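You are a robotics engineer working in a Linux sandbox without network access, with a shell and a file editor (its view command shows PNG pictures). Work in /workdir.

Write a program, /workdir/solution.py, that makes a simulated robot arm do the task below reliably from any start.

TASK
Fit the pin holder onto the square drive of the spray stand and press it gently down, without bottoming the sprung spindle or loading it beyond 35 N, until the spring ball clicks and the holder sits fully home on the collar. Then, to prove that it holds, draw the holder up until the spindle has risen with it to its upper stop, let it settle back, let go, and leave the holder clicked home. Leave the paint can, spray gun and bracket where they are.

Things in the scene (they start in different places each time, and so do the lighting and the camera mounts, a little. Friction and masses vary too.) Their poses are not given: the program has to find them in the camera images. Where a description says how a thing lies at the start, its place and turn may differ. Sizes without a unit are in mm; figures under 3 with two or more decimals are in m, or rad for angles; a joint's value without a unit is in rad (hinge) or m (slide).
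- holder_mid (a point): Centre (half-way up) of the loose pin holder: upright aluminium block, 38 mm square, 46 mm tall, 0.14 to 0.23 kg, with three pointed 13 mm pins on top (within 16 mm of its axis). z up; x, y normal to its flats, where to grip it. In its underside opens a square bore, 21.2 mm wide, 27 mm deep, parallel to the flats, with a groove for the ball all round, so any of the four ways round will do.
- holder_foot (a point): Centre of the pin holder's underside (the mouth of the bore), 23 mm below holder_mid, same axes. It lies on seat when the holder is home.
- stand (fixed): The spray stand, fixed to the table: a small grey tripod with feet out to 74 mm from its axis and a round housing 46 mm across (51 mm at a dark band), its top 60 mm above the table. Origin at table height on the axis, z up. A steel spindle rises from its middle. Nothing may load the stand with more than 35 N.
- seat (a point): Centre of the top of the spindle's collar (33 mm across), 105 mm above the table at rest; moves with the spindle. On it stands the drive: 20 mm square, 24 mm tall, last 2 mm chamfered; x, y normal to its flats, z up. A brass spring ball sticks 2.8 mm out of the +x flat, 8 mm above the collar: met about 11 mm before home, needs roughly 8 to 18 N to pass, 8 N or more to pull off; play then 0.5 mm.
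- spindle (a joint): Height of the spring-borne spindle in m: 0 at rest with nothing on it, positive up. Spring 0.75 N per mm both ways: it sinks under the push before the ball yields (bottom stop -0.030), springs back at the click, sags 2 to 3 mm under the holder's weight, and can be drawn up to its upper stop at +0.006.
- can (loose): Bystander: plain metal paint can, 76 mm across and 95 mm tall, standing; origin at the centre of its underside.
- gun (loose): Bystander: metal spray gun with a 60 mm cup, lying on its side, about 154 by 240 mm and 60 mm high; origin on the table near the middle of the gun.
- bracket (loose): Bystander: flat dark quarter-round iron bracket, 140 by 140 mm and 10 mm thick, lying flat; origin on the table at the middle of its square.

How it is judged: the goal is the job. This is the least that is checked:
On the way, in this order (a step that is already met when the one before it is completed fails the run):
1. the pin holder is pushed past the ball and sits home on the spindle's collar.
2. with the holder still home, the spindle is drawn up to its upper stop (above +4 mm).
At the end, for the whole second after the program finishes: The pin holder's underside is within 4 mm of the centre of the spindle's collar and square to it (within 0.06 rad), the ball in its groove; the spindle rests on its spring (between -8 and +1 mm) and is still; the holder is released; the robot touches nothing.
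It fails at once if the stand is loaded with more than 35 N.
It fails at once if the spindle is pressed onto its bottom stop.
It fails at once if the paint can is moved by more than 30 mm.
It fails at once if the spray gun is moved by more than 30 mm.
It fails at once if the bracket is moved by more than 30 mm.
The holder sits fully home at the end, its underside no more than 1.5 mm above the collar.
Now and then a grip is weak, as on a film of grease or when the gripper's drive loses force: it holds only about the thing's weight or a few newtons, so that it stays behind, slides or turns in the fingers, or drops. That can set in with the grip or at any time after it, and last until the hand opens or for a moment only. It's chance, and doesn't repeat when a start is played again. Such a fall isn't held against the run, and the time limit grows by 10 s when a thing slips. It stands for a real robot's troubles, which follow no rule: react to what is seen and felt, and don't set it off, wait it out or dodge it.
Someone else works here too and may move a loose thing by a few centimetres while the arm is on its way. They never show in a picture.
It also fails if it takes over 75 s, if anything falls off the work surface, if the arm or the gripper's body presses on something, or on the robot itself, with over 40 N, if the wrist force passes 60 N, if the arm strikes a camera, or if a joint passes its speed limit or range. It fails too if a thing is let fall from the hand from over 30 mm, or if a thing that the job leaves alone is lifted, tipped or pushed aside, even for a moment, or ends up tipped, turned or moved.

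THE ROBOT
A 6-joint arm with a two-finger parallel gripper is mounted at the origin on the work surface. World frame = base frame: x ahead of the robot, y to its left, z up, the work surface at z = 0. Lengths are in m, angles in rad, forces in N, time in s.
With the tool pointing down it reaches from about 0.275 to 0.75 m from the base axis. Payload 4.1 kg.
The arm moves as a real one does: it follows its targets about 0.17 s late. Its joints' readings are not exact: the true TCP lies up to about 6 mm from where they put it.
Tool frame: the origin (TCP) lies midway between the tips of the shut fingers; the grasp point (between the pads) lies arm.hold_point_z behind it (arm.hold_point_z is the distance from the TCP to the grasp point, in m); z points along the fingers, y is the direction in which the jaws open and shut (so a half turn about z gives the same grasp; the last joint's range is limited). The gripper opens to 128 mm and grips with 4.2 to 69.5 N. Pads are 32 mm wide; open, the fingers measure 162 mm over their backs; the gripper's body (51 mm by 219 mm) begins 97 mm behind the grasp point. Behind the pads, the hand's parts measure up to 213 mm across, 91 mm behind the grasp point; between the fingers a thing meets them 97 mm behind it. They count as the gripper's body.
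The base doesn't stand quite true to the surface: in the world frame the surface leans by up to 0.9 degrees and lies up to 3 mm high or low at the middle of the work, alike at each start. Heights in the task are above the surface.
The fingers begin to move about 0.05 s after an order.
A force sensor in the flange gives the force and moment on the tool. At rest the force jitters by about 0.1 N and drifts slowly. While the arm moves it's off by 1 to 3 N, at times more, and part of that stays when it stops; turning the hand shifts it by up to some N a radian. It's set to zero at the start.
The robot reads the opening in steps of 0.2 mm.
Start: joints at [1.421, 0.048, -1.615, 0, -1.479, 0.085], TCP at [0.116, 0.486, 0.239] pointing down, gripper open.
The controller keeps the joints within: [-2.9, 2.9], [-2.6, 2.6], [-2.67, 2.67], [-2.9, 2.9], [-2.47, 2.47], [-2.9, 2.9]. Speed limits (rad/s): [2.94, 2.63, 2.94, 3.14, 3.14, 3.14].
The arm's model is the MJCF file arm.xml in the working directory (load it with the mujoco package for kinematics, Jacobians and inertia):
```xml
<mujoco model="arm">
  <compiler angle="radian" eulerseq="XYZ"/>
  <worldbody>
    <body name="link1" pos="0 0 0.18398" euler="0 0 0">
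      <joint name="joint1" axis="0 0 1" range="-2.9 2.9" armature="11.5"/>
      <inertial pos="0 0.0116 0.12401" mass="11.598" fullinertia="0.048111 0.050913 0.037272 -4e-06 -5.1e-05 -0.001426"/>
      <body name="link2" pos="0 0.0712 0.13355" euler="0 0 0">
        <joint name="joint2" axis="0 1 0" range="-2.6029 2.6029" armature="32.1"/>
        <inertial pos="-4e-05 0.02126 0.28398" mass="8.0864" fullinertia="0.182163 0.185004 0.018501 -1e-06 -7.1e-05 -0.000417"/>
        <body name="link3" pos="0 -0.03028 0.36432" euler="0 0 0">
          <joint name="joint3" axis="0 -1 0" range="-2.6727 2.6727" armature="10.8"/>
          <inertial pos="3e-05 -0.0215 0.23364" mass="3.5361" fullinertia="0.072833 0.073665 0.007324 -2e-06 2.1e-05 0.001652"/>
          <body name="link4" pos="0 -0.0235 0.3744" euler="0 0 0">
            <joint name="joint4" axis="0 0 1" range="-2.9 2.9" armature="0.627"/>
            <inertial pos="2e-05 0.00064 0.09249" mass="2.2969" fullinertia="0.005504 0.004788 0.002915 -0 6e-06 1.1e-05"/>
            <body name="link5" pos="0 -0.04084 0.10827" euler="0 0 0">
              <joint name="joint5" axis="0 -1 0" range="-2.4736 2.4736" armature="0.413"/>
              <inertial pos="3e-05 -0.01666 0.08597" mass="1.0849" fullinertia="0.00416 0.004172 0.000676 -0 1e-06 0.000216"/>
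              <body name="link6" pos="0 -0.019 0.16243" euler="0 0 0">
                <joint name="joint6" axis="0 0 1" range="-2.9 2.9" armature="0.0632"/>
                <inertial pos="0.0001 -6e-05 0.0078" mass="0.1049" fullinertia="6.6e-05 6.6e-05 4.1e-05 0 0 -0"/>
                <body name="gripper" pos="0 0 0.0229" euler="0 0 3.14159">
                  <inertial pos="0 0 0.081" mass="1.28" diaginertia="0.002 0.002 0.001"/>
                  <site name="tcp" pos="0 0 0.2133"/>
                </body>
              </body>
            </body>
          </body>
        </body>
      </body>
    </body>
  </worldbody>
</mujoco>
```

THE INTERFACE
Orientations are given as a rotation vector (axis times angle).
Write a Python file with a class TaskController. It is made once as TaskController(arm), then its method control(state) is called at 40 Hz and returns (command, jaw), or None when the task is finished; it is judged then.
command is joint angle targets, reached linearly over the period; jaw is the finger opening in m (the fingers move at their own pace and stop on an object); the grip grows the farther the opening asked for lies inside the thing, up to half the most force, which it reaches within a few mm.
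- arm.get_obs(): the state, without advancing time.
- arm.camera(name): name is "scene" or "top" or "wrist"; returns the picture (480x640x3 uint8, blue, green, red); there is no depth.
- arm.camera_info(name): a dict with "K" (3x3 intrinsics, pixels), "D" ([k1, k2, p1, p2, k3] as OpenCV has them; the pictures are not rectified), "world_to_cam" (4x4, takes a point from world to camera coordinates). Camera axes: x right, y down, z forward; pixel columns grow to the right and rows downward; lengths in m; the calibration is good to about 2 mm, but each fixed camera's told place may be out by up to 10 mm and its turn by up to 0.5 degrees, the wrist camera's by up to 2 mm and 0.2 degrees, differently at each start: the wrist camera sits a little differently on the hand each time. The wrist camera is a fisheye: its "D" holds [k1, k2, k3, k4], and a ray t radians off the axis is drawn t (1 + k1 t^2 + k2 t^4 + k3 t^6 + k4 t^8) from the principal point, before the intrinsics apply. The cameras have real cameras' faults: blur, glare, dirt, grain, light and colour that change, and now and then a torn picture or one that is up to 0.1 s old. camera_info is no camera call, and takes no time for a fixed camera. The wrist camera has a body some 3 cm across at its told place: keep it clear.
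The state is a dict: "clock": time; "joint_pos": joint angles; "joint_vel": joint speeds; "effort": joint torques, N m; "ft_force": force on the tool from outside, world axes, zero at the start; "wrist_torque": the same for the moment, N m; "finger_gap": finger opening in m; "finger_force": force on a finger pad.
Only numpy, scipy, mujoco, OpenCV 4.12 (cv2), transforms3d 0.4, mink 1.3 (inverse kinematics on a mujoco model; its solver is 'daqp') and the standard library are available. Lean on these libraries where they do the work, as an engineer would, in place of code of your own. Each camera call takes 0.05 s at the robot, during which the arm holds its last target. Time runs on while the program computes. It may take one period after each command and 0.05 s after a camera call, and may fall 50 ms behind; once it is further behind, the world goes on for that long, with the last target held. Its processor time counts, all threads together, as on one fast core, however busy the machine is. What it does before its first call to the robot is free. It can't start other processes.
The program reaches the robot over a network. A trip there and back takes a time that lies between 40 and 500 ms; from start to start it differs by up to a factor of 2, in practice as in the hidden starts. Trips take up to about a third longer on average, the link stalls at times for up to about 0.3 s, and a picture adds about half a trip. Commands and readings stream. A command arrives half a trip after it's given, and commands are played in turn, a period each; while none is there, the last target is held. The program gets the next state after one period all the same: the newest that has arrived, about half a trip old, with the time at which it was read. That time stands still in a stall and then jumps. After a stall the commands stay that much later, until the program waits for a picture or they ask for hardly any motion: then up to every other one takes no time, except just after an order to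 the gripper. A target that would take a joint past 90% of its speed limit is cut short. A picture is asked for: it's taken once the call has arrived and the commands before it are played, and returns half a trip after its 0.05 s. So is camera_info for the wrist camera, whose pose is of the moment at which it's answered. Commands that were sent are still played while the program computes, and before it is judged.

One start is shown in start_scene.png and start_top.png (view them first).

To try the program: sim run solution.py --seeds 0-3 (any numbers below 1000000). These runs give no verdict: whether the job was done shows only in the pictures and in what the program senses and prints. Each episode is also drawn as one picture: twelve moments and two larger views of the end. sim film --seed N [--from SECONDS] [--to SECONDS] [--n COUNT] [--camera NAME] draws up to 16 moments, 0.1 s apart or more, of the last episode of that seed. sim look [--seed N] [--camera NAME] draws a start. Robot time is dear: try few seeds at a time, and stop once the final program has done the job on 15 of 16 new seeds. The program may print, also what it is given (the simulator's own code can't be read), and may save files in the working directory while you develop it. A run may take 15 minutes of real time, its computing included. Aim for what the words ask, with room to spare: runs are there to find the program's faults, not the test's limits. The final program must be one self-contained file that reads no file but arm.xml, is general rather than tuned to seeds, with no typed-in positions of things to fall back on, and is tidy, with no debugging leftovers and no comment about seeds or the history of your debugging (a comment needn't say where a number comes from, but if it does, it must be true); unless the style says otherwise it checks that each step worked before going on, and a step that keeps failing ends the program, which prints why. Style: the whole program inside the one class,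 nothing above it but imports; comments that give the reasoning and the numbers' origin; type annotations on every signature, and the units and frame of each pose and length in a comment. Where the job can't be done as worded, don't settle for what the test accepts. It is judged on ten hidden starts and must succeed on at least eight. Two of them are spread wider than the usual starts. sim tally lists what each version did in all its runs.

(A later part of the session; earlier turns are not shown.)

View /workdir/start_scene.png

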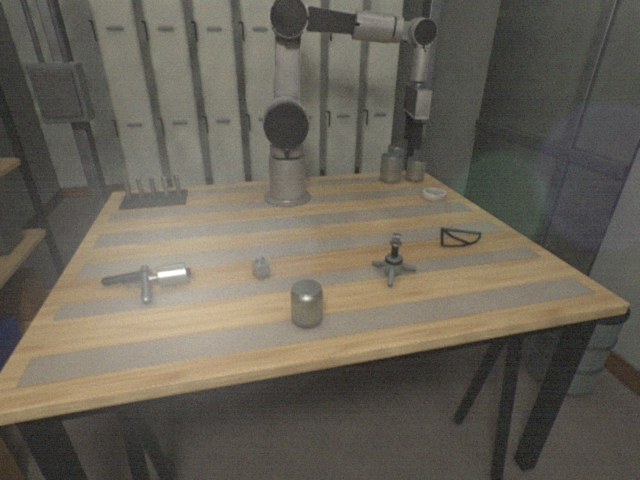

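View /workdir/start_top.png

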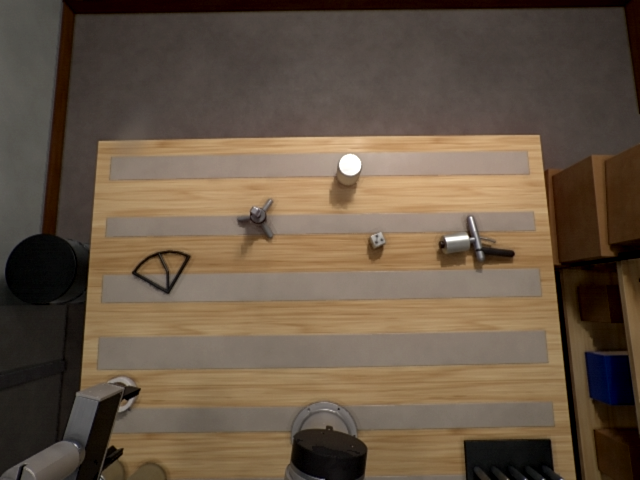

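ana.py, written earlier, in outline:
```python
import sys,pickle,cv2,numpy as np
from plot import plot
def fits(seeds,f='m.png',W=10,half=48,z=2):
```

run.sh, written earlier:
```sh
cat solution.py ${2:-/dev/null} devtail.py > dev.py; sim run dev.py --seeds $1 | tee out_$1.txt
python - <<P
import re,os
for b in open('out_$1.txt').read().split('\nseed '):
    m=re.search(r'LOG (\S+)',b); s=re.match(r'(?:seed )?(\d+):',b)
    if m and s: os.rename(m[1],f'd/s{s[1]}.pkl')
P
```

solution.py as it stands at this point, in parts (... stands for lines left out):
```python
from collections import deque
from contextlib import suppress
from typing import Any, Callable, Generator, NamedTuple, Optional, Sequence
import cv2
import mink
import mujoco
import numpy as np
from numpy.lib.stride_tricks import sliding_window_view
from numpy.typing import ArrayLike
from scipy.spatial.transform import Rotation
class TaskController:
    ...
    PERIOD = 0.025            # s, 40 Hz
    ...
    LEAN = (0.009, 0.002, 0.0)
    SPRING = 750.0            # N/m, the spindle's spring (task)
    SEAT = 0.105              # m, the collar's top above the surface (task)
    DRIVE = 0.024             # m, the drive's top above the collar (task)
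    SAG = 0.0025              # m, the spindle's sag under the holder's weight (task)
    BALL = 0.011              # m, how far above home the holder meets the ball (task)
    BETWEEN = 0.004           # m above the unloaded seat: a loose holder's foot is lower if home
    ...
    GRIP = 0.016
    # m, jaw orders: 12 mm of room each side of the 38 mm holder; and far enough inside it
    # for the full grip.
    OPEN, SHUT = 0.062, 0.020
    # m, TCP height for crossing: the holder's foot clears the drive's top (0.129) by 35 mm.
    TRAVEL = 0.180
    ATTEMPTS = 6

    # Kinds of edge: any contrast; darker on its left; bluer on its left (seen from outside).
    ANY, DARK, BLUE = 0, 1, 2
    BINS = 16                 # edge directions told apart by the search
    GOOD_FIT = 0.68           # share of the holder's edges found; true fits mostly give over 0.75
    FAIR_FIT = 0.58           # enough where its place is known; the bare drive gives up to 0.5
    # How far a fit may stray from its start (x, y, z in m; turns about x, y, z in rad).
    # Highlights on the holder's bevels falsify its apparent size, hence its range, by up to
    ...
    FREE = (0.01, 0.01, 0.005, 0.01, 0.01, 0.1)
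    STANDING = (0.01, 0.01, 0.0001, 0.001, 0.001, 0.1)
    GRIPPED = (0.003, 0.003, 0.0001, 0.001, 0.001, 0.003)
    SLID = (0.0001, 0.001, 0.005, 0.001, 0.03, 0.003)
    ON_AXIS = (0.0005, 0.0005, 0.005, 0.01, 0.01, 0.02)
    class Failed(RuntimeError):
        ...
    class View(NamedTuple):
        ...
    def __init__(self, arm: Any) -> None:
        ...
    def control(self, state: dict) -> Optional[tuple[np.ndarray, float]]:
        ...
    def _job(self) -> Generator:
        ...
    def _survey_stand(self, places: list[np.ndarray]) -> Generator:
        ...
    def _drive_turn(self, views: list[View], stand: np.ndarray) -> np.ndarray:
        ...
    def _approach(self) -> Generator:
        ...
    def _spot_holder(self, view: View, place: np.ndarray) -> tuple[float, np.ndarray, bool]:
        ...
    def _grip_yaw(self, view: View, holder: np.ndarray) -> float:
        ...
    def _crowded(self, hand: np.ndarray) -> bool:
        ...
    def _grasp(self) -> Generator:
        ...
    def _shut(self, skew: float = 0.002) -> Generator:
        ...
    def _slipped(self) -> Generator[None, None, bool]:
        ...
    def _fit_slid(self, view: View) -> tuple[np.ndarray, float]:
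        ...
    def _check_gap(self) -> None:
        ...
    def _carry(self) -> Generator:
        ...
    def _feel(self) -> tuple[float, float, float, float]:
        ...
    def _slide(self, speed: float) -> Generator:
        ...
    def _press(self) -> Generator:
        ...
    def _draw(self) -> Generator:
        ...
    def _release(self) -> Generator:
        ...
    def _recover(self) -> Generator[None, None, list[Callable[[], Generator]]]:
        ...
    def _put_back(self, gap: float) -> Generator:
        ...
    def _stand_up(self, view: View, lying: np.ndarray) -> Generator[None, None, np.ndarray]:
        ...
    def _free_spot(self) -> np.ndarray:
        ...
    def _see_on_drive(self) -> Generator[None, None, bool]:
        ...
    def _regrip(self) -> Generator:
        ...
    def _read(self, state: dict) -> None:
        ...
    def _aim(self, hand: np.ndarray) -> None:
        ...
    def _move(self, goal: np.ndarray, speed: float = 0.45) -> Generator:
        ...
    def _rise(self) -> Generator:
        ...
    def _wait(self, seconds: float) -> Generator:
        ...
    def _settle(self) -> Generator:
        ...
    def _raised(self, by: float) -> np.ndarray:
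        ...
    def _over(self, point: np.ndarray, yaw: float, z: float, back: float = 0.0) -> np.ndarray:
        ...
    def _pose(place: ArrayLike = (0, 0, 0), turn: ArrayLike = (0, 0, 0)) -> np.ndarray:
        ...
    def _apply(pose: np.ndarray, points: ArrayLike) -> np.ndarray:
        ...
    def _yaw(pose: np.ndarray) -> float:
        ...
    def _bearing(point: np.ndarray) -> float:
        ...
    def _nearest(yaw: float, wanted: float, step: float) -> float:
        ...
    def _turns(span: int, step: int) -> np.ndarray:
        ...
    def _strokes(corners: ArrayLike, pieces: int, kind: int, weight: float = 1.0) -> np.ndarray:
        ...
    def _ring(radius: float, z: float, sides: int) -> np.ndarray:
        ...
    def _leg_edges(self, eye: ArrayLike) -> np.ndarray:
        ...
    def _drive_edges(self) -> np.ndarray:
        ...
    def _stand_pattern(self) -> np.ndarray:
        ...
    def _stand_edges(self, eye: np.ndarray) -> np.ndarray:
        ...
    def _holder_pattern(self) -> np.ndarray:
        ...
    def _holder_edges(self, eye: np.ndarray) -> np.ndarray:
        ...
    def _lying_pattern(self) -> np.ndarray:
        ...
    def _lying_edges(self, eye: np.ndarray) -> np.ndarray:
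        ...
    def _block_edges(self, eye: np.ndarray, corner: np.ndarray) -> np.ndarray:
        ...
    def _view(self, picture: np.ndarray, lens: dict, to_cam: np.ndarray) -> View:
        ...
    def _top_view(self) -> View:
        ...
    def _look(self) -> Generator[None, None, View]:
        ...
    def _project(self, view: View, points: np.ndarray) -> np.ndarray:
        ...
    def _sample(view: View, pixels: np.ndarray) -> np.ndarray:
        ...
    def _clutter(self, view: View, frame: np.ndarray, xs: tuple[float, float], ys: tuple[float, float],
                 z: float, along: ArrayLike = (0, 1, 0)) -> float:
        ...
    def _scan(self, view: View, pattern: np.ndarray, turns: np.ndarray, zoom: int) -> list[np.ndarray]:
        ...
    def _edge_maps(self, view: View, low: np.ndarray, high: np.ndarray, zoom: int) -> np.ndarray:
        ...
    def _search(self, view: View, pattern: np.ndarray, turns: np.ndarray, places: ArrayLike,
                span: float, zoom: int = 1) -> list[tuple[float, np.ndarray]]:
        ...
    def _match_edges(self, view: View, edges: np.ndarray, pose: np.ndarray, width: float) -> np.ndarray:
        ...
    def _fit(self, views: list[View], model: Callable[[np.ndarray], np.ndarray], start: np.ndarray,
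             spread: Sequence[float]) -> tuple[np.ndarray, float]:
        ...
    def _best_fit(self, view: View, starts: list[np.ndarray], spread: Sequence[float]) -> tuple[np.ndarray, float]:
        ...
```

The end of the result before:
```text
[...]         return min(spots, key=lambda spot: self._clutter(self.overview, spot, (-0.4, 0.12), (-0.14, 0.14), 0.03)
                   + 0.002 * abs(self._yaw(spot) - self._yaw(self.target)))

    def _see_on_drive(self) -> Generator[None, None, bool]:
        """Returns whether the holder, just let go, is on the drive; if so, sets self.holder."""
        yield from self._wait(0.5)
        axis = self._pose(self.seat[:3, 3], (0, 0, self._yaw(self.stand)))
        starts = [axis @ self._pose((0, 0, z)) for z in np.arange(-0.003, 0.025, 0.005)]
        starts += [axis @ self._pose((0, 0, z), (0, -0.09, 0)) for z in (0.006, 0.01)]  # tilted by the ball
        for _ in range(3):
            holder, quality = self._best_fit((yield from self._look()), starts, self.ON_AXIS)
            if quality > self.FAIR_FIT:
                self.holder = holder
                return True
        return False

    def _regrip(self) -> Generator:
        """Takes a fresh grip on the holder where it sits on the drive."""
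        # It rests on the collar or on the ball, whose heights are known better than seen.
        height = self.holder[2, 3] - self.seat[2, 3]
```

```bash
cd /workdir; sed -i 's/bluer on its left (seen from outside)/bluer on its left (as the camera sees it)/' solution.py; sim run solution.py --seeds 1000-1003; sim run solution.py --seeds 1004-1007
```

```text
seed 1000: ran (35.51 s, 0.28 s of it while the program computed)
  peaks (forces smoothed over 0.04 s; joint_speed as a share of its limit): {'wrist_N': 10.03, 'joint_speed': 0.63}; upsets: ['holder was moved 30 mm at 1.7 s']
  printed:
    Home on the collar, +0.5 mm from where it was expected, after 11.8 N at most.
    At the upper stop, 7.5 mm up, it holds 7.1 N.
    Done: the holder is clicked home and let go.
seed 1001: ran (54.21 s, 1.08 s of it while the program computed)
  peaks (forces smoothed over 0.04 s; joint_speed as a share of its limit): {'wrist_N': 3.15, 'joint_speed': 0.62}
  printed:
    Attempt 1 failed: the holder is no longer where it was seen.
    Attempt 2 failed: the holder was not found.
    Attempt 3 failed: the holder is no longer where it was seen.
    Attempt 4 failed: the holder is no longer where it was seen.
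    Attempt 5 failed: the holder was not found.
    Attempt 6 failed: the holder was not found.
    Stopped: the job failed 6 times.
seed 1002: ran (33.63 s, 0.29 s of it while the program computed)
  peaks (forces smoothed over 0.04 s; joint_speed as a share of its limit): {'wrist_N': 9.18, 'joint_speed': 0.69}
  printed:
    Home on the collar, +1.3 mm from where it was expected, after 11.6 N at most.
    At the upper stop, 7.1 mm up, it holds 6.8 N.
    Done: the holder is clicked home and let go.
seed 1003: ran (32.67 s, 0.31 s of it while the program computed)
  peaks (forces smoothed over 0.04 s; joint_speed as a share of its limit): {'wrist_N': 8.96, 'joint_speed': 0.63}; upsets: ['holder was moved 34 mm at 2.7 s']
  printed:
    Home on the collar, +0.2 mm from where it was expected, after 11.0 N at most.
    At the upper stop, 7.5 mm up, it holds 6.2 N.
    Done: the holder is clicked home and let go.
seed 1000 drawn, picture: /workdir/pics/film_31_1000.png
seed 1001 drawn, picture: /workdir/pics/film_31_1001.png
seed 1002 drawn, picture: /workdir/pics/film_31_1002.png
seed 1003 drawn, picture: /workdir/pics/film_31_1003.png
4 run
seed 1004: ran (38.0 s, 0.36 s of it while the program computed)
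  peaks (forces smoothed over 0.04 s; joint_speed as a share of its limit): {'wrist_N': 10.12, 'joint_speed': 0.64}; upsets: ['holder was moved 32 mm at 3.8 s']
  printed:
    Attempt 1 failed: the holder slid in the fingers as it was pressed.
    Home on the collar, +4.9 mm from where it was expected, after 11.7 N at most.
    At the upper stop, 6.5 mm up, it holds 7.2 N.
    Done: the holder is clicked home and let go.
seed 1005: ran (35.94 s, 0.31 s of it while the program computed)
  peaks (forces smoothed over 0.04 s; joint_speed as a share of its limit): {'wrist_N': 12.07, 'joint_speed': 0.63}
  printed:
    Home on the collar, +0.8 mm from where it was expected, after 13.1 N at most.
    At the upper stop, 7.3 mm up, it holds 6.3 N.
    Done: the holder is clicked home and let go.
seed 1006: ran (34.48 s, 0.33 s of it while the program computed)
  peaks (forces smoothed over 0.04 s; joint_speed as a share of its limit): {'wrist_N': 10.88, 'joint_speed': 0.7}; upsets: ['holder was moved 27 mm at 1.7 s']
  printed:
    Home on the collar, +0.7 mm from where it was expected, after 12.7 N at most.
    At the upper stop, 7.5 mm up, it holds 7.6 N.
    Done: the holder is clicked home and let go.
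seed 1007: ran (34.0 s, 0.32 s of it while the program computed)
  peaks (forces smoothed over 0.04 s; joint_speed as a share of its limit): {'wrist_N': 11.04, 'joint_speed': 0.64}; upsets: ['holder was moved 19 mm at 1.6 s']
  printed:
    Home on the collar, +1.3 mm from where it was expected, after 12.6 N at most.
    At the upper stop, 7.2 mm up, it holds 7.2 N.
    Done: the holder is clicked home and let go.
seed 1004 drawn, picture: /workdir/pics/film_35_1004.png
seed 1005 drawn, picture: /workdir/pics/film_35_1005.png
seed 1006 drawn, picture: /workdir/pics/film_35_1006.png
seed 1007 drawn, picture: /workdir/pics/film_35_1007.png
4 run
```

View /workdir/pics/film_31_1001.png

```bash
cd /workdir; bash run.sh 1001,1004; python -c "
import ana; ana.fits([1001,1004],W=9,z=2,half=52)"
```

View /workdir/m.png

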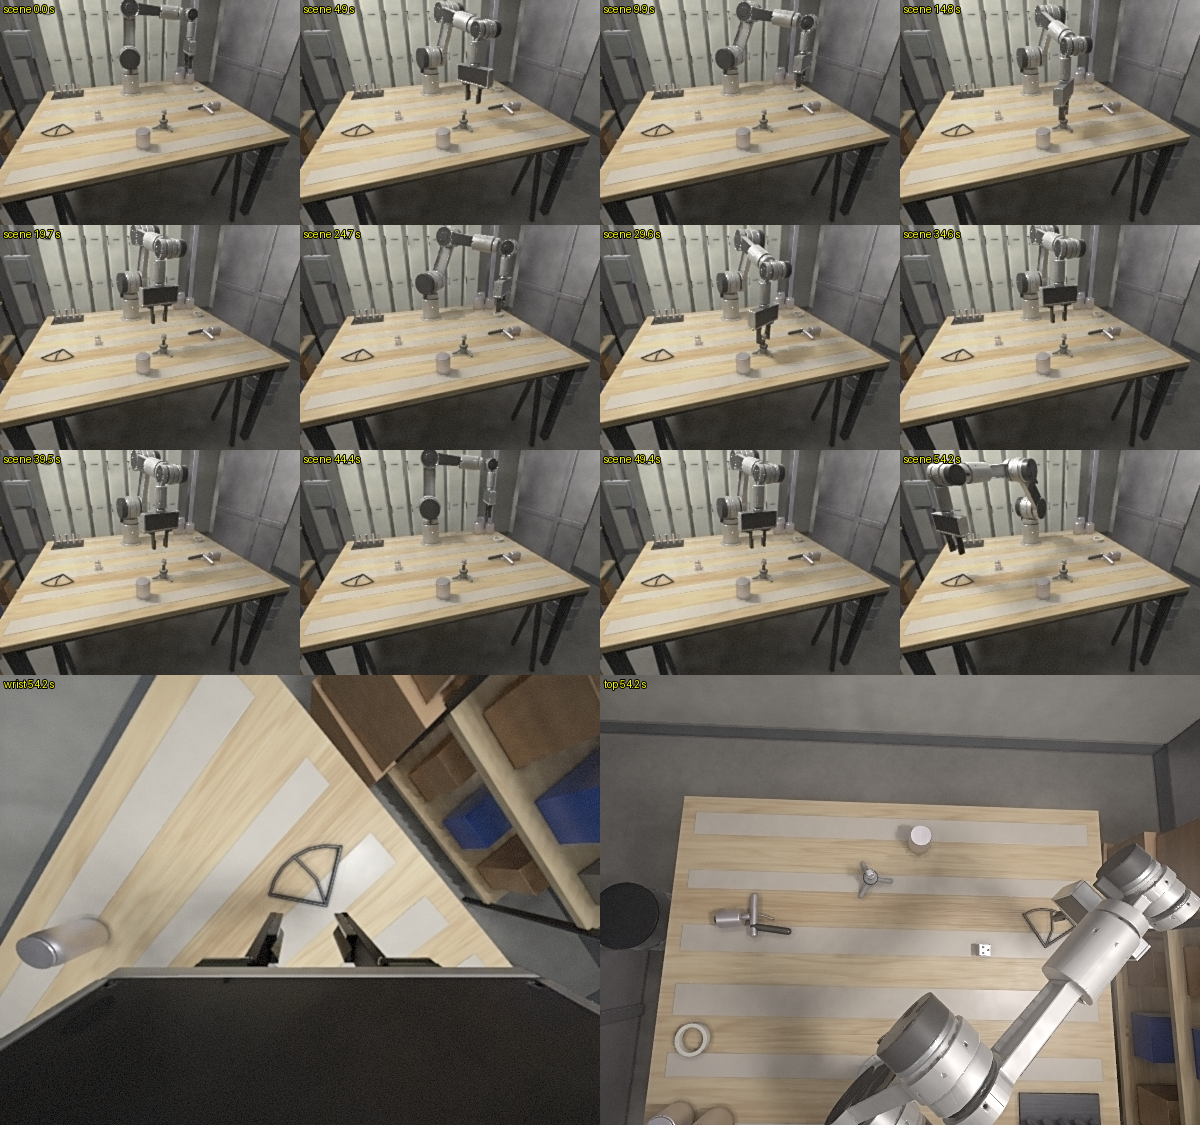

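```text
seed 1001: ran (50.62 s, 0.86 s of it while the program computed)
  peaks (forces smoothed over 0.04 s; joint_speed as a share of its limit): {'wrist_N': 3.01, 'joint_speed': 0.63}
  printed:
    3.5   fit FREE 0.91 [654.6, 79.0, -3.1, 29.2, 0.2, 0.7] 0.85
    7.4   fit FREE 0.87 [655.9, 79.4, -1.2, 29.2, 0.0, -0.2] 0.23
    7.4 seat [655.6, 79.9, 103.8, -60.8, 0.0, 0.0] -0.0012
    10.1   fit STANDING 0.53 [503.6, 436.9, -1.2, 80.0, -0.0, 0.0] 0.57
    10.5   fit STANDING 0.52 [503.7, 436.6, -1.2, 78.9, 0.0, 0.0] 0.58
    12.8   fit STANDING 0.84 [657.2, 84.9, -1.2, 118.9, 0.0, 0.0] 0.58
    15.0   fit STANDING 0.65 [642.1, 69.7, -1.2, 36.3, 0.0, 0.0] 0.46
    15.3   fit STANDING 0.50 [642.6, 70.9, -1.2, 44.7, -0.0, -0.0] 0.45
    15.6   fit STANDING 0.50 [640.6, 71.4, -1.2, 36.7, 0.0, -0.0] 0.46
    Attempt 1 failed: the holder is no longer where it was seen.
    15.6 _recover
    16.4   fit ON_AXIS 0.47 [655.4, 79.9, 102.1, 29.3, 0.5, -0.0] 
    16.7   fit ON_AXIS 0.47 [655.6, 79.9, 102.2, 29.4, 0.4, -0.0] 
    17.0   fit ON_AXIS 0.48 [655.6, 79.9, 102.3, 29.5, 0.5, -0.0] 
    19.2   fit STANDING 0.67 [653.8, 76.5, -1.2, 22.5, 0.0, 0.0] 0.51
    19.7   fit STANDING 0.64 [653.3, 78.1, -1.2, 24.9, 0.0, 0.0] 0.51
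    Attempt 2 failed: the holder was not found.
    19.7 _recover
    24.8   fit STANDING 0.52 [502.9, 433.0, -1.2, 76.9, -0.0, -0.0] 0.58
    25.2   fit STANDING 0.48 [503.4, 435.3, -1.2, 77.9, 0.0, 0.0] 0.58
    27.4   fit STANDING 0.73 [657.0, 85.1, -1.2, 120.3, 0.0, 0.0] 0.55
    27.9   fit STANDING 0.83 [657.4, 85.0, -1.2, 118.7, 0.0, 0.0] 0.55
    30.1   fit STANDING 0.54 [642.2, 69.6, -1.2, 36.5, 0.0, 0.0] 0.47
    30.4   fit STANDING 0.57 [641.9, 69.8, -1.2, 36.0, 0.0, 0.0] 0.47
    30.7   fit STANDING 0.57 [641.8, 69.8, -1.2, 36.5, 0.0, 0.0] 0.46
    Attempt 3 failed: the holder is no longer where it was seen.
    30.7 _recover
    31.5   fit ON_AXIS 0.52 [655.5, 79.9, 102.0, 29.1, 0.5, 0.1] 
    31.8   fit ON_AXIS 0.51 [655.6, 79.9, 102.0, 29.3, 0.5, 0.0] 
    32.1   fit ON_AXIS 0.52 [655.5, 79.9, 102.0, 29.1, 0.5, 0.1] 
    34.4   fit STANDING 0.71 [654.0, 81.1, -1.2, 117.4, -0.0, -0.0] 0.54
    34.8   fit STANDING 0.76 [654.2, 81.1, -1.2, 117.2, -0.0, -0.0] 0.53
    Attempt 4 failed: the holder was not found.
    34.8 _recover
    39.8   fit STANDING 0.50 [503.3, 434.7, -1.2, 77.2, 0.0, -0.0] 0.57
    40.2   fit STANDING 0.48 [503.4, 435.1, -1.2, 78.2, 0.0, 0.0] 0.57
    42.5   fit STANDING 0.73 [646.6, 78.5, -1.2, 30.9, -0.0, 0.0] 0.55
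    43.0   fit STANDING 0.77 [655.8, 85.9, -1.2, 126.9, 0.0, 0.0] 0.53
    45.2   fit STANDING 0.71 [644.8, 63.3, -1.2, 31.6, 0.0, 0.0] 0.49
    Attempt 5 failed: the holder is no longer where it was seen.
    45.2 _recover
    46.0   fit ON_AXIS 0.50 [655.3, 80.0, 101.5, 30.4, 0.1, 0.1] 
    46.3   fit ON_AXIS 0.50 [655.2, 80.0, 101.5, 30.6, 0.2, 0.1] 
    46.6   fit ON_AXIS 0.49 [655.1, 80.0, 101.3, 30.2, 0.1, 0.2] 
    48.8   fit STANDING 0.74 [653.0, 79.9, -1.2, 116.3, 0.0, -0.0] 0.54
    49.2   fit STANDING 0.77 [653.0, 80.0, -1.2, 116.2, 0.0, 0.0] 0.51
    Attempt 6 failed: the holder was not found.
    49.2 _recover
    Stopped: the job failed 6 times.
    LOG d/r_61550.pkl
seed 1004: ran (33.02 s, 0.28 s of it while the program computed)
  peaks (forces smoothed over 0.04 s; joint_speed as a share of its limit): {'wrist_N': 9.62, 'joint_speed': 0.64}; upsets: ['holder was moved 32 mm at 3.7 s']
  printed:
    2.9   fit FREE 0.76 [527.0, 35.3, -1.2, 110.7, 0.2, 0.1] 0.88
    6.6   fit FREE 0.88 [527.5, 34.0, 0.8, -9.3, 0.3, -0.0] 0.36
    6.6 seat [528.0, 34.0, 105.8, 80.7, 0.0, 0.0] 0.0008
    9.1   fit STANDING 0.85 [554.6, -140.2, 0.8, -97.4, 0.0, -0.0] 0.67
    11.1   fit STANDING 0.80 [554.6, -140.2, 0.8, -6.8, -0.0, -0.0] 0.73
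    13.4   fit STANDING 0.79 [554.8, -141.0, 0.8, -7.8, 0.0, -0.0] 0.65
    14.9   fit GRIPPED 0.83 [-0.0, 0.6, -16.0, -0.0, -0.0, -0.0] 
    17.1   fit GRIPPED 0.76 [-0.0, 0.3, -16.0, -0.0, -0.0, 0.0] 
    23.5   fit GRIPPED 0.78 [0.1, 0.2, -16.0, -0.0, -0.0, 0.0] 
    Home on the collar, +0.8 mm from where it was expected, after 11.9 N at most.
    23.5 PRESS peak 12.07 side 5.20 home 0.0007 seat shift [-0.48 -1.33]
    At the upper stop, 7.3 mm up, it holds 7.2 N.
    29.8 DRAW peak -7.33 side 3.13 top 0.0081 level 0.0005
    30.5   fit ON_AXIS 0.75 [529.1, 33.0, 103.0, -8.9, 0.3, -0.1] 
    31.6 END [-0.3, 0.1, -2.9, -89.6, 0.3, -0.1]
    Done: the holder is clicked home and let go.
    LOG d/r_62234.pkl
seed 1001 drawn, picture: /workdir/pics/film_37_1001.png
seed 1004 drawn, picture: /workdir/pics/film_37_1004.png
2 run
```

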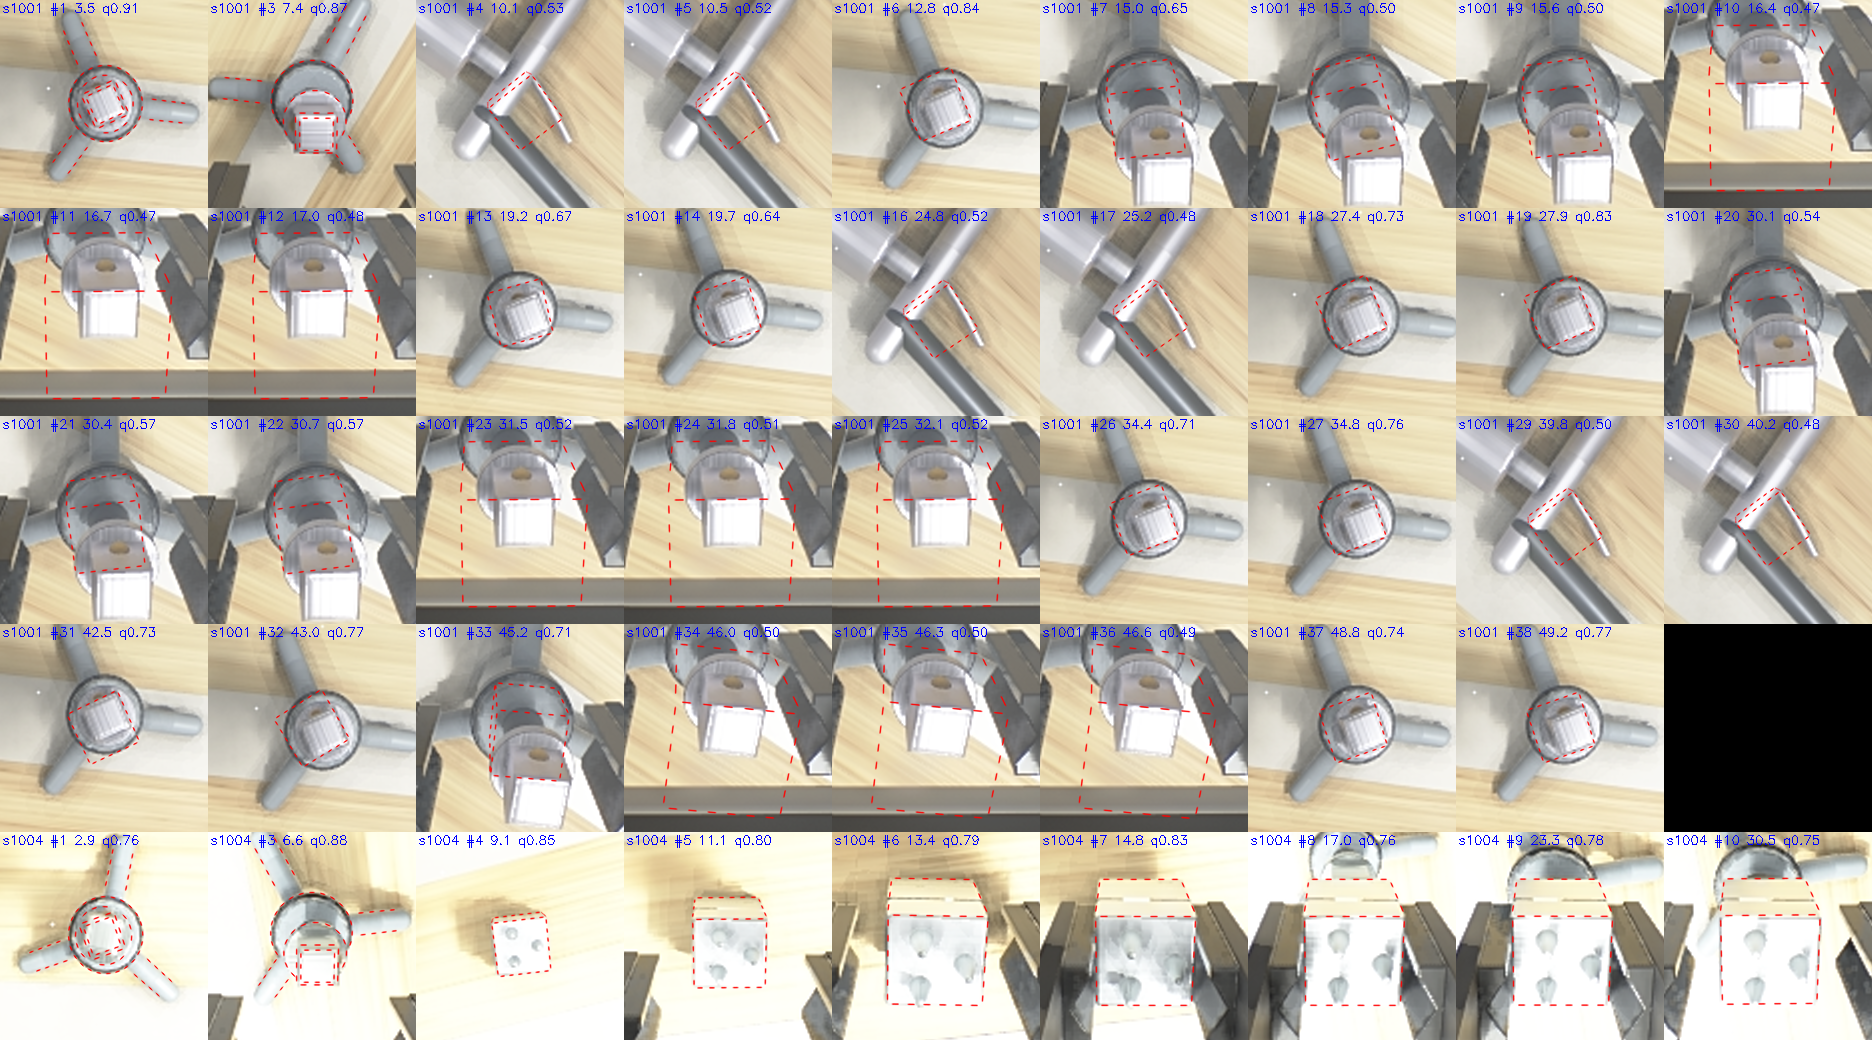

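```bash
cd /workdir && cat -n solution.py | sed -n 1,480p
```

```bash
cd /workdir && cat -n solution.py | sed -n 480,960p
```

```bash
cd /workdir && cat off.py t8.py ana.py devtail.py run.sh; ls d | head -80; sim tally | tail -30
```

```text
     1	from collections import deque
     2	from contextlib import suppress
     3	from typing import Any, Callable, Generator, NamedTuple, Optional, Sequence
     4	
     5	import cv2
     6	import mink
     7	import mujoco
     8	import numpy as np
     9	from numpy.lib.stride_tricks import sliding_window_view
    10	from numpy.typing import ArrayLike
    11	from scipy.spatial.transform import Rotation
    12	
    13	
    14	class TaskController:
    15	    """Fits the pin holder on the spray stand's drive, proves that it holds, and lets go.
    16	
    17	    The top camera says roughly where things are, the wrist camera measures them by fitting
    18	    their edges, and the force sensor guides the press and the pull. The steps are generators
    19	    that yield once per control period; each checks its result and raises Failed otherwise.
    20	
    21	    Units are m, rad, N and s unless marked. Poses are 4x4 matrices. Frames:
    22	      table   the base frame turned so that z is normal to the work surface; all poses and
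    23	              points are in this frame unless another is named
    24	      hand    origin at the TCP, z back along the fingers (up), y along the jaws' travel,
    25	              x towards the wrist camera
    26	      holder  origin at holder_foot, z along its axis
    27	      stand   origin on the surface, z along its axis, x along the ball's flat and one leg
    28	    """
    29	
    30	    PERIOD = 0.025            # s, 40 Hz
    31	    # Rotation vector from the base frame to the table frame. The lean is the same at each
    32	    # start; it was measured by touch, from the hand's height at the pick and at the seat.
    33	    LEAN = (0.009, 0.002, 0.0)
    34	    SPRING = 750.0            # N/m, the spindle's spring (task)
    35	    SEAT = 0.105              # m, the collar's top above the surface (task)
    36	    DRIVE = 0.024             # m, the drive's top above the collar (task)
    37	    SAG = 0.0025              # m, the spindle's sag under the holder's weight (task)
    38	    BALL = 0.011              # m, how far above home the holder meets the ball (task)
    39	    BETWEEN = 0.004           # m above the unloaded seat: a loose holder's foot is lower if home
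    40	    # m, TCP above the holder's foot: the pads' middle, 11.5 mm behind the TCP, is then just
    41	    # above the holder's middle, so that it hangs upright.
    42	    GRIP = 0.016
    43	    # m, jaw orders: 12 mm of room each side of the 38 mm holder; and far enough inside it
    44	    # for the full grip.
    45	    OPEN, SHUT = 0.062, 0.020
    46	    # m, TCP height for crossing: the holder's foot clears the drive's top (0.129) by 35 mm.
    47	    TRAVEL = 0.180
    48	    ATTEMPTS = 6
    49	
    50	    # Kinds of edge: any contrast; darker on its left; bluer on its left (as the camera sees it).
    51	    ANY, DARK, BLUE = 0, 1, 2
    52	    BINS = 16                 # edge directions told apart by the search
    53	    GOOD_FIT = 0.68           # share of the holder's edges found; true fits mostly give over 0.75
    54	    FAIR_FIT = 0.58           # enough where its place is known; the bare drive gives up to 0.5
    55	    # How far a fit may stray from its start (x, y, z in m; turns about x, y, z in rad).
    56	    # Highlights on the holder's bevels falsify its apparent size, hence its range, by up to
    57	    # 5 mm, so whatever is known beforehand of its height or place is held tight.
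    58	    FREE = (0.01, 0.01, 0.005, 0.01, 0.01, 0.1)
    59	    STANDING = (0.01, 0.01, 0.0001, 0.001, 0.001, 0.1)
    60	    GRIPPED = (0.003, 0.003, 0.0001, 0.001, 0.001, 0.003)
    61	    SLID = (0.0001, 0.001, 0.005, 0.001, 0.03, 0.003)
    62	    ON_AXIS = (0.0005, 0.0005, 0.005, 0.01, 0.01, 0.02)
    63	
    64	    class Failed(RuntimeError):
    65	        """A step did not work; the message says why."""
    66	
    67	    class View(NamedTuple):
    68	        """A picture, prepared for finding edges, with its calibration."""
    69	        planes: np.ndarray    # rows x columns x (log brightness, log red over blue)
    70	        K: np.ndarray         # intrinsics, pixels
    71	        D: np.ndarray         # distortion: 4 terms for the fisheye, else 5
    72	        to_cam: np.ndarray    # takes points from the view's frame (table or hand) to the camera
    73	
    74	    def __init__(self, arm: Any) -> None:
    75	        cv2.setNumThreads(1)
    76	        self.arm = arm
    77	        model = mujoco.MjModel.from_xml_path("arm.xml")
    78	        self.planned, self.sensed = mink.Configuration(model), mink.Configuration(model)
    79	        self.task = mink.FrameTask("tcp", "site", position_cost=1.0, orientation_cost=0.3)
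    80	        self.table = self._pose(turn=self.LEAN)      # table frame in the base frame
    81	        self.flip = np.diag([1.0, -1.0, -1.0, 1.0])  # hand frame in the tool frame
    82	        self.wrenches = deque(maxlen=4)              # the last 0.1 s of force (N), moment (N m)
    83	        self.zero = np.zeros(6)                      # their reading with the holder hanging free
    84	        self._read(arm.get_obs())
    85	        self.planned.update(self.state["joint_pos"])
    86	        self.start = self.target = self.hand         # hand poses: at the start; as ordered
    87	        self.jaw = self.OPEN
    88	
    89	        # The camera's place on the hand is fixed, so it is asked for once, at rest.
    90	        self.lens = arm.camera_info("wrist")
    91	        self.hand_to_cam = self.lens["world_to_cam"] @ self.table @ self.hand
    92	        self.eye = np.linalg.inv(self.hand_to_cam)[:3, 3]  # the camera, hand frame
    93	
    94	        self.surface = 0.0                 # m, the surface's height as the wrist camera sees it
    95	        self.stand = np.eye(4)             # the stand's pose
    96	        self.seat = np.eye(4)              # the holder's pose when home, spindle unloaded
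    97	        self.holder = np.eye(4)            # the holder's pose where it last stood
    98	        self.origin = np.eye(4)            # the holder's pose where it was picked up
    99	        self.held = np.eye(4)              # the holder's pose in the hand frame
   100	        self.places: list[np.ndarray] = []  # where to look for the holder, likeliest first
   101	        self.dropped = False               # whether the holder has fallen, and may lie on its side
   102	        self.engaged = False               # whether the holder has been lowered onto the drive
   103	        self.misses = 0                    # how often the bore missed the drive
   104	        self.overview = self._top_view()   # the whole table, before the arm is in the way
   105	        self.steps = self._job()
   106	
   107	    def control(self, state: dict) -> Optional[tuple[np.ndarray, float]]:
   108	        """Returns joint targets (rad) and the jaw opening (m), or None when finished."""
   109	        self._read(state)
   110	        try:
   111	            next(self.steps)
   112	        except StopIteration:
   113	            return None
   114	        except self.Failed as why:
   115	            print(f"Stopped: {why}.")
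   116	            return None
   117	        return self.planned.q, self.jaw
   118	
   119	    # ---------------------------------------------------------------------------- the job
   120	
   121	    def _job(self) -> Generator:
   122	        """Runs the steps; after a failure, takes them up again from where the holder is."""
   123	        self.places = self._scan(self.overview, self._holder_pattern(), self._turns(360, 10), 2)
   124	        yield from self._survey_stand(self._scan(self.overview, self._stand_pattern(), self._turns(120, 6), 1))
   125	        plan = [self._approach, self._grasp, self._carry]
   126	        for attempt in range(1, self.ATTEMPTS + 1):
   127	            try:
   128	                for step in (*plan, self._press, self._draw, self._release):
   129	                    yield from step()
   130	                print("Done: the holder is clicked home and let go.")
   131	                return
   132	            except self.Failed as why:
   133	                print(f"Attempt {attempt} failed: {why}.")
   134	                plan = yield from self._recover()
   135	        raise self.Failed(f"the job failed {self.ATTEMPTS} times")
   136	
   137	    def _survey_stand(self, places: list[np.ndarray]) -> Generator:
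   138	        """Measures the seat's pose and the surface's height; places are guesses at the stand."""
   139	        for place in np.repeat(places, 2, axis=0):  # twice each: a picture may be torn
   140	            yield from self._move(self._over(place, self._bearing(place), 0.20, self.eye[0]))
   141	            view = yield from self._look()
   142	            score, stand = self._search(view, self._stand_pattern(), self._turns(120, 3), [place], 0.04)[0]
   143	            if score > 0.55:  # the stand scores about 0.8 to 0.9 from here
   144	                break
   145	        else:
   146	            raise self.Failed("the stand was not found")
   147	        stand = self._fit([view], self._stand_edges, stand, self.FREE)[0]
   148	        stand = stand @ self._drive_turn([view], stand)
   149	
   150	        for _ in range(3):
   151	            # The ball tilts a holder that rides loose on it by 0.09 rad. With the ball facing
   152	            # a finger, a fresh grip squares that up again.
   153	            yaw = self._nearest(self._yaw(stand) + np.pi / 2, self._bearing(stand[:3, 3]), np.pi)
   154	            # The hand looks with the yaw that it will fit the holder with, so that the error in
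   155	            # the camera's mount is the same for drive and holder, and cancels. The view from
   156	            # straight above gives the place; the slanting one adds the height. The fingertips
   157	            # stay 26 mm above the drive.
   158	            views = []
   159	            for back in (self.eye[0], 0.02):
   160	                yield from self._move(self._over(stand[:3, 3], yaw, stand[2, 3] + 0.155, back))
   161	                views.append((yield from self._look()))
   162	            upright = self._pose(stand[:3, 3], (0, 0, self._yaw(stand)))
   163	            stand, quality = self._fit(views, self._stand_edges, upright, self.FREE)
   164	            turn = self._drive_turn(views, stand)
   165	            if quality > 0.6 and turn[0, 0] > 0:
   166	                # The fitted tilt is noise but lets the drive's top, which counts, fit freely.
   167	                place = self._apply(stand, (0, 0, self.SEAT + self.DRIVE)) - (0, 0, self.DRIVE)
   168	                self.seat = self._pose(place, (0, 0, self._nearest(self._yaw(stand), yaw, np.pi / 2)))
   169	                self.stand, self.surface = stand, place[2] - self.SEAT
   170	                return
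   171	            stand = stand @ turn
   172	        raise self.Failed("the drive could not be measured")
   173	
   174	    def _drive_turn(self, views: list[View], stand: np.ndarray) -> np.ndarray:
   175	        """The legs give the stand's yaw only up to thirds of a turn; returns the turn (4x4,
   176	        stand frame) that also lines the model up with the drive's flats."""
   177	        turns = [self._pose(turn=(0, 0, third * 2 * np.pi / 3)) for third in range(3)]
   178	        return max(turns, key=lambda turn: sum(
   179	            self._search(view, self._drive_edges(), (stand @ turn)[None, :3, :3], [stand[:3, 3]], 0.002, 2)[0][0]
   180	            for view in views))
   181	
   182	    def _approach(self) -> Generator:
   183	        """Finds the holder, which may have been moved or have fallen, and stops over it."""
   184	        yield from self._rise()
   185	        if not self.places:  # lost: clear the top camera's view and ask it again
   186	            yield from self._move(self.start)
   187	            yield from self._settle()
   188	            self.places = self._scan(self._top_view(), self._holder_pattern(), self._turns(360, 10), 2)
   189	        queue, self.places = list(np.repeat(self.places, 2, axis=0)), []  # a picture may be torn
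   190	        for _ in range(8):
   191	            if not queue:
   192	                break
   193	            place = queue.pop(0)
   194	            yield from self._move(self._over(place, self._bearing(place), self.TRAVEL, 0.07))
   195	            view = yield from self._look()
   196	            merit, holder, lying = self._spot_holder(view, place)
   197	            if merit < 1.3:  # the holder gives about 1.4 to 1.8, other things up to 1.2
   198	                continue
   199	            self.places = [holder[:3, 3]]
   200	            if np.linalg.norm((holder[:3, 3] - place)[:2]) > 0.05:  # judge it from straight above
   201	                queue.insert(0, holder[:3, 3])
   202	            elif lying:
   203	                queue.insert(0, (yield from self._stand_up(view, holder)))
   204	            else:
   205	                self.holder = self._pose(holder[:3, 3], (0, 0, self._grip_yaw(view, holder)))
   206	                yield from self._move(self._over(holder[:3, 3], self._yaw(self.holder), self.TRAVEL))
   207	                return
   208	        raise self.Failed("the holder was not found")
   209	
   210	    def _spot_holder(self, view: View, place: np.ndarray) -> tuple[float, np.ndarray, bool]:
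   211	        """The best match within 0.1 m of a place: its search score plus its fit's quality, its
   212	        pose, and whether that is of the holder lying on its side, as it may after a drop."""
   213	        tiles = [(place[0] + x, place[1] + y, self.surface) for x in (-0.07, 0, 0.07) for y in (-0.07, 0, 0.07)]
   214	        shapes = [(False, self._holder_pattern(), self._holder_edges)]
   215	        if self.dropped:
   216	            shapes.append((True, self._lying_pattern(), self._lying_edges))
   217	        matches = []
   218	        for lying, pattern, model in shapes:
   219	            score, guess = self._search(view, pattern, self._turns(360, 6), tiles, 0.037)[0]
   220	            pose, quality = self._fit([view], model, guess, self.STANDING)
   221	            # The lying model, having no pins to find, scores the more easily.
   222	            matches.append((score + quality - 0.12 * lying, pose, lying))
   223	        return max(matches, key=lambda match: match[0])
   224	
   225	    def _grip_yaw(self, view: View, holder: np.ndarray) -> float:
   226	        """The hand's yaw for the pair of flats that leaves the most room."""
   227	        bearing = self._bearing(holder[:3, 3])
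   228	        nearest = self._nearest(self._yaw(holder), bearing, np.pi / 2)
   229	        costs = {}
   230	        for yaw in (nearest, nearest - np.copysign(np.pi / 2, nearest - bearing)):
   231	            frame = self._pose(holder[:3, 3], (0, 0, yaw))
   232	            # The open fingers' footprints, with 8 mm or more to spare.
< truncated lines 233-248 >
...17 mm higher passes over both its legs and its drive.
   249	        grip = self.GRIP + 0.017 * self._crowded(self.holder)
   250	        for height, speed in ((0.08, 0.3), (grip, 0.07)):
   251	            place = self.holder[:3, 3]
   252	            yield from self._move(self._over(place, self._yaw(self.holder), self.surface + height), speed)
   253	            for _ in range(3):
   254	                view = yield from self._look()
   255	                outline = self._holder_edges(np.linalg.inv(view.to_cam @ self.holder)[:3, 3])
   256	                turns = self._turns(360, 4)[np.arange(-3, 4)] @ self.holder[:3, :3]
   257	                guess = self._search(view, outline, turns, [place], 0.02)[0][1]
   258	                holder, quality = self._best_fit(view, [self.holder, guess], self.STANDING)
   259	                if quality > self.GOOD_FIT:
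   260	                    break
   261	            # The open fingers pass 12 mm from the flats.
   262	            if quality <= self.GOOD_FIT or np.linalg.norm(holder[:3, 3] - place) > 0.008:
   263	                raise self.Failed("the holder is no longer where it was seen")
   264	            self.holder = self._pose(holder[:3, 3], (0, 0, self._yaw(holder)))
   265	        self.origin = self.holder
   266	        yield from self._shut()
   267	        yield from self._move(self._raised(0.02), 0.08)
   268	        if (yield from self._slipped()):
   269	            raise self.Failed("the holder slid in the fingers as it was lifted")
   270	
   271	    def _shut(self, skew: float = 0.002) -> Generator:
   272	        """Grips self.holder, which the fingers centre and square as they close; the gap may
   273	        then differ from the holder's width by skew (m)."""
   274	        x, _, z = self._apply(np.linalg.inv(self.hand), self.holder[:3, 3])
   275	        self.held = self._pose((x, self.held[1, 3], z))
   276	        # The last stretch at 25 mm/s: at full speed the first finger can strike with 25 N.
   277	        for opening in np.arange(0.050, 0.035, -0.025 * self.PERIOD):
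   278	            self.jaw = opening
   279	            yield
   280	        self.jaw = self.SHUT
   281	        for _ in range(40):
   282	            yield
   283	            if self.state["finger_force"] > 20:  # a sound grip reads 35 N
   284	                break
   285	        yield from self._wait(0.1)
   286	        if abs(self.state["finger_gap"] - 0.038) > skew or self.state["finger_force"] < 20:
   287	            raise self.Failed("the fingers got no firm grip on two flats")
   288	
   289	    def _slipped(self) -> Generator[None, None, bool]:
   290	        """Measures self.held anew and returns whether the holder has moved in the fingers."""
   291	        yield from self._wait(0.3)  # the arm's lag; it need not settle, as the camera rides on it
   292	        for _ in range(3):
   293	            view = self._view(self.arm.camera("wrist"), self.lens, self.hand_to_cam)
   294	            self._read(self.arm.get_obs())
   295	            self._check_gap()
   296	            # The camera looks at a slant, so 3.5 mm of slide shows as 1.2 mm along x.
   297	            held, quality = self._fit([view], self._holder_edges, self.held, self.GRIPPED)
   298	            if quality > self.GOOD_FIT and abs(held[0, 3] - self.held[0, 3]) < 0.0012:
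   299	                self.held = held
   300	                return False
   301	            held, quality = self._fit_slid(view)
   302	            moved = bool(np.linalg.norm((held - self.held)[:3, 3]) > 0.003)
   303	            if quality > (self.GOOD_FIT if moved else self.FAIR_FIT):
   304	                self.held = held if moved else self.held
   305	                return moved
   306	        raise self.Failed("the holder cannot be made out in the fingers")
   307	
   308	    def _fit_slid(self, view: View) -> tuple[np.ndarray, float]:
   309	        """The holder's pose (hand frame, as the view) and the fit's quality, given that it has
   310	        slid along the fingers or turned about the pads' middle."""
   311	        pivot = self.arm.hold_point_z - self.held[2, 3]  # m up the holder's axis
   312	        x, y, _ = self._apply(self.held, (0, 0, pivot))
   313	        pattern = self._holder_edges(self.eye) - (0, 0, pivot, 0, 0, pivot, 0, 0)
   314	        places = [(x, y, foot + pivot) for foot in np.arange(-0.046, 0.014, 0.002)]
   315	        fits = []
   316	        for tilts in ([0], np.arange(-28, 29, 4)):  # degrees
   317	            turns = Rotation.from_euler("y", np.c_[tilts], degrees=True).as_matrix()
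   318	            for _, start in self._search(view, pattern, turns, places, 0.0)[:3]:
   319	                start[:2, 3] = x, y
   320	                fits.append(self._fit([view], self._holder_edges, start @ self._pose((0, 0, -pivot)), self.SLID))
   321	        # A tilt can make the seam on the holder's side pass for an edge, so it must fit better.
   322	        return max(fits, key=lambda fit: fit[1] - 0.6 * abs(fit[0][0, 2]))
   323	
   324	    def _check_gap(self) -> None:
   325	        """Raises Failed if the fingers have closed further than the holder would let them."""
   326	        if self.state["finger_gap"] < 0.034:
   327	            raise self.Failed("the holder dropped out of the fingers")
   328	
   329	    def _carry(self) -> Generator:
   330	        """Brings the bore to 6 mm above the drive, and zeroes the force sensor there."""
   331	        yield from self._rise()
   332	        self._check_gap()
   333	        yield from self._move(self._over(self.seat[:3, 3], self._yaw(self.seat), self.TRAVEL), 0.3)
   334	        yield from self._slipped()
   335	        if abs(self.held[0, 2]) > 0.05:  # the bore's play allows about this tilt
   336	            raise self.Failed("the holder turned in the fingers")
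   337	        # Chamfer and play catch 2.6 mm of error. After a miss, aim about that much aside along
   338	        # x, where the camera's slant makes the holder's place the least sure.
   339	        aside = (0.0, 0.0025, -0.0025)[self.misses]
   340	        yield from self._move(self.seat @ self._pose((aside, 0, self.DRIVE + 0.006) - self.held[:3, 3]), 0.08)
   341	        yield from self._settle()
   342	        readings = []
   343	        for _ in range(10):
   344	            yield
   345	            readings.append(self.wrenches[-1])
   346	        self._check_gap()
   347	        self.zero = np.mean(readings, axis=0)
   348	        self.engaged = True
   349	
   350	    def _feel(self) -> tuple[float, float, float, float]:
   351	        """Returns the spindle's push on the holder (N, negative when it pulls), and three
   352	        heights of the holder's foot above the unloaded seat (m): as measured, as ordered, and
   353	        the level at which the spring would be slack. That level tells what carries the holder:
   354	        24 mm the drive's top, 11 mm the ball, 0 the collar."""
   355	        push = np.mean(self.wrenches, axis=0)[2] - self.zero[2]
   356	        height, ordered = ((hand @ self.held)[2, 3] - self.seat[2, 3] for hand in (self.hand, self.target))
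   357	        return push, height, ordered, height + push / self.SPRING
   358	
   359	    def _slide(self, speed: float) -> Generator:
   360	        """One period of motion along the spindle (m/s, up), giving way to side loads."""
   361	        # The moment, over the 0.22 m from sensor to bore, shows side loads with far less noise
   362	        # than the force does. Under 0.6 N may be the push itself acting off the axis.
   363	        moment = (np.mean(self.wrenches, axis=0) - self.zero)[3:5]
   364	        side = np.array([-moment[1], moment[0]]) / 0.22
   365	        load = np.clip(side - np.clip(side, -0.6, 0.6), -8, 8)
   366	        give = 0.0003 * load  # m/s
   367	        if load.any():
   368	            # The joints' servos wind up against the drive; drawing the target towards the
   369	            # hand damps the swing that this would cause.
   370	            give += 1.5 * (self.hand - self.target)[:2, 3]
   371	        self._aim(self._pose(np.r_[give, speed] * self.PERIOD) @ self.target)
   372	        yield
   373	        self._check_gap()
   374	
   375	    def _press(self) -> Generator:
   376	        """Lowers the holder at up to 10 mm/s until the ball has clicked and the collar bears it."""
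   377	        ball = self.BALL  # m, the level at which the ball bears the holder: as told, until felt
   378	        seated = stalled = slack = 0  # periods in a row
   379	        peak = 0.0  # N
   380	        for _ in range(480):
   381	            push, height, ordered, level = self._feel()
   382	            peak = max(peak, push)
   383	            if 4 < push < 7 and 0.006 < level < 0.016:
   384	                ball = level
   385	                self.seat[:2, 3] = (self.hand @ self.held)[:2, 3]  # touch knows better than sight
   386	            on_top = push > 2 and level > 0.017
   387	            # The spindle bottoms at 30 mm, or 22.5 N; the ball needs up to 18 N. Stay within
   388	            # 21 N, counting travel that is ordered but still to come, and, in case the sensor
   389	            # is off, within 29 mm of where the ball was met (which itself gives about 1 mm).
   390	            room = min(((9.0 if on_top else 21.0) - push) / self.SPRING - (height - ordered),
   391	                       ordered - (ball - 0.029))
   392	            # The spindle takes 0.1 s to spring up after a snap, so the level must last 0.3 s.
   393	            seated = seated + 1 if push > 3.5 and level < max(0.0055, ball - 0.006) else 0
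   394	            stalled = stalled + 1 if room < 0.0007 else 0
   395	            slack = slack + 1 if push < 3.5 and height < -0.008 else 0  # home, this gives 6 N
   396	            if seated == 12:
   397	                break
   398	            if slack == 12:
   399	                raise self.Failed("the fingers are sliding down the holder")
   400	            if stalled == 60:
   401	                raise self.Failed("the bore missed the drive" if on_top else "the ball did not yield")
   402	            yield from self._slide(0.0 if seated else -np.clip(2.0 * room, 0, 0.010))
   403	        else:
   404	            raise self.Failed("the holder did not go home in time")
   405	        if (yield from self._slipped()):
   406	            raise self.Failed("the holder slid in the fingers as it was pressed")
   407	        print(f"Home on the collar, {1000 * level:+.1f} mm from where it was expected, after {peak:.1f} N at most.")
   408	
   409	    def _draw(self) -> Generator:
   410	        """Draws the spindle up to its stop by the holder, then lets it settle back."""
   411	        home = self._feel()[3]
   412	        levels = deque(maxlen=60)
   413	        while True:
   414	            push, height, ordered, level = self._feel()
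   415	            levels.append(level)
   416	            if ordered > home + 0.0105 or height > home + 0.0045 and push > -1.0:
   417	                raise self.Failed("the holder did not draw the spindle to its stop")
   418	            # The stop lies 6.5 mm up, with the ball's play, at a pull of 4.5 N. There the pull
   419	            # outgrows the spring's, which shows as a fall in the level whatever the sensor's
   420	            # offset. The ball may let go from 8 N, so the last 2 mm are crept.
   421	            stiff = push < -5.0 and level < np.median(levels) - 0.0011
   422	            if height > home + 0.005 and (stiff or push < -7.0):
   423	                break
   424	            yield from self._slide(0.012 if ordered < home + 0.0045 else 0.001)
   425	        self._aim(self._raised(height - ordered))
   426	        yield from self._wait(0.5)
   427	        pull = -self._feel()[0]
   428	        if pull < 3.5:
   429	            raise self.Failed("the holder gave way under the pull")
   430	        print(f"At the upper stop, {1000 * (height - home):.1f} mm up, it holds {pull:.1f} N.")
   431	
   432	        while self._feel()[2] > home - self.SAG:
   433	            yield from self._slide(-0.010)
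   434	        for _ in range(20):
   435	            yield from self._slide(0.0)
   436	        if abs(self._feel()[3] - home) > 0.004:
   437	            raise self.Failed("the holder is not home after the pull")
   438	
   439	    def _release(self) -> Generator:
   440	        """Lets go, sees that the holder stays, and lifts the fingertips 27 mm above its pins."""
   441	        self.jaw = self.OPEN
   442	        seen = yield from self._see_on_drive()
   443	        if self.state["finger_gap"] < 0.05:
   444	            raise self.Failed("the fingers did not open")
   445	        if not seen:
   446	            print("The last pictures are unclear; only the force readings show the holder home.")
   447	        elif self.holder[2, 3] > self.seat[2, 3] + self.BETWEEN:
   448	            raise self.Failed("the holder did not stay home when it was let go")
   449	        yield from self._move(self._raised(0.07), 0.1)
   450	        yield from self._wait(0.4)
   451	
   452	    # --------------------------------------------------------------------------- recovery
   453	
   454	    def _recover(self) -> Generator[None, None, list[Callable[[], Generator]]]:
   455	        """Finds out where the holder is and returns the steps that lead from there to the press."""
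   456	        # Slacken the spring first, or it would throw the holder when the fingers open.
   457	        for _ in range(120 if self.engaged and self.jaw == self.SHUT else 0):
   458	            push, height, ordered, _ = self._feel()
   459	            if push + self.SPRING * (height - ordered) < 2.0 and height > -0.008 or ordered > 0.025:
   460	                break
   461	            self._aim(self._raised(0.015 * self.PERIOD))
   462	            yield
   463	        engaged, self.engaged = self.engaged, False
   464	
   465	        if self.jaw == self.SHUT:
   466	            moved = None  # unknown
   467	            with suppress(self.Failed):
   468	                moved = yield from self._slipped()
   469	            if self.state["finger_gap"] < 0.034:
   470	                self.places = [self.last_grip, (self.last_grip + self.origin[:3, 3]) / 2]
   471	            elif not engaged or self._feel()[1] > 0.017:  # held, and not on the drive
   472	                if engaged and moved is False and self.misses < 2:
   473	                    self.misses += 1
   474	                    return [self._carry]
   475	                # If it is not known how far it has slid down, leave room for that.
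   476	                yield from self._put_back(0.02 if moved is None else 0.002)
   477	                return [self._grasp, self._carry]
   478	        self.jaw = self.OPEN
   479	        if np.linalg.norm((self.target - self.seat)[:2, 3]) < 0.02 and (yield from self._see_on_drive()):
   480	            return [self._regrip]
```

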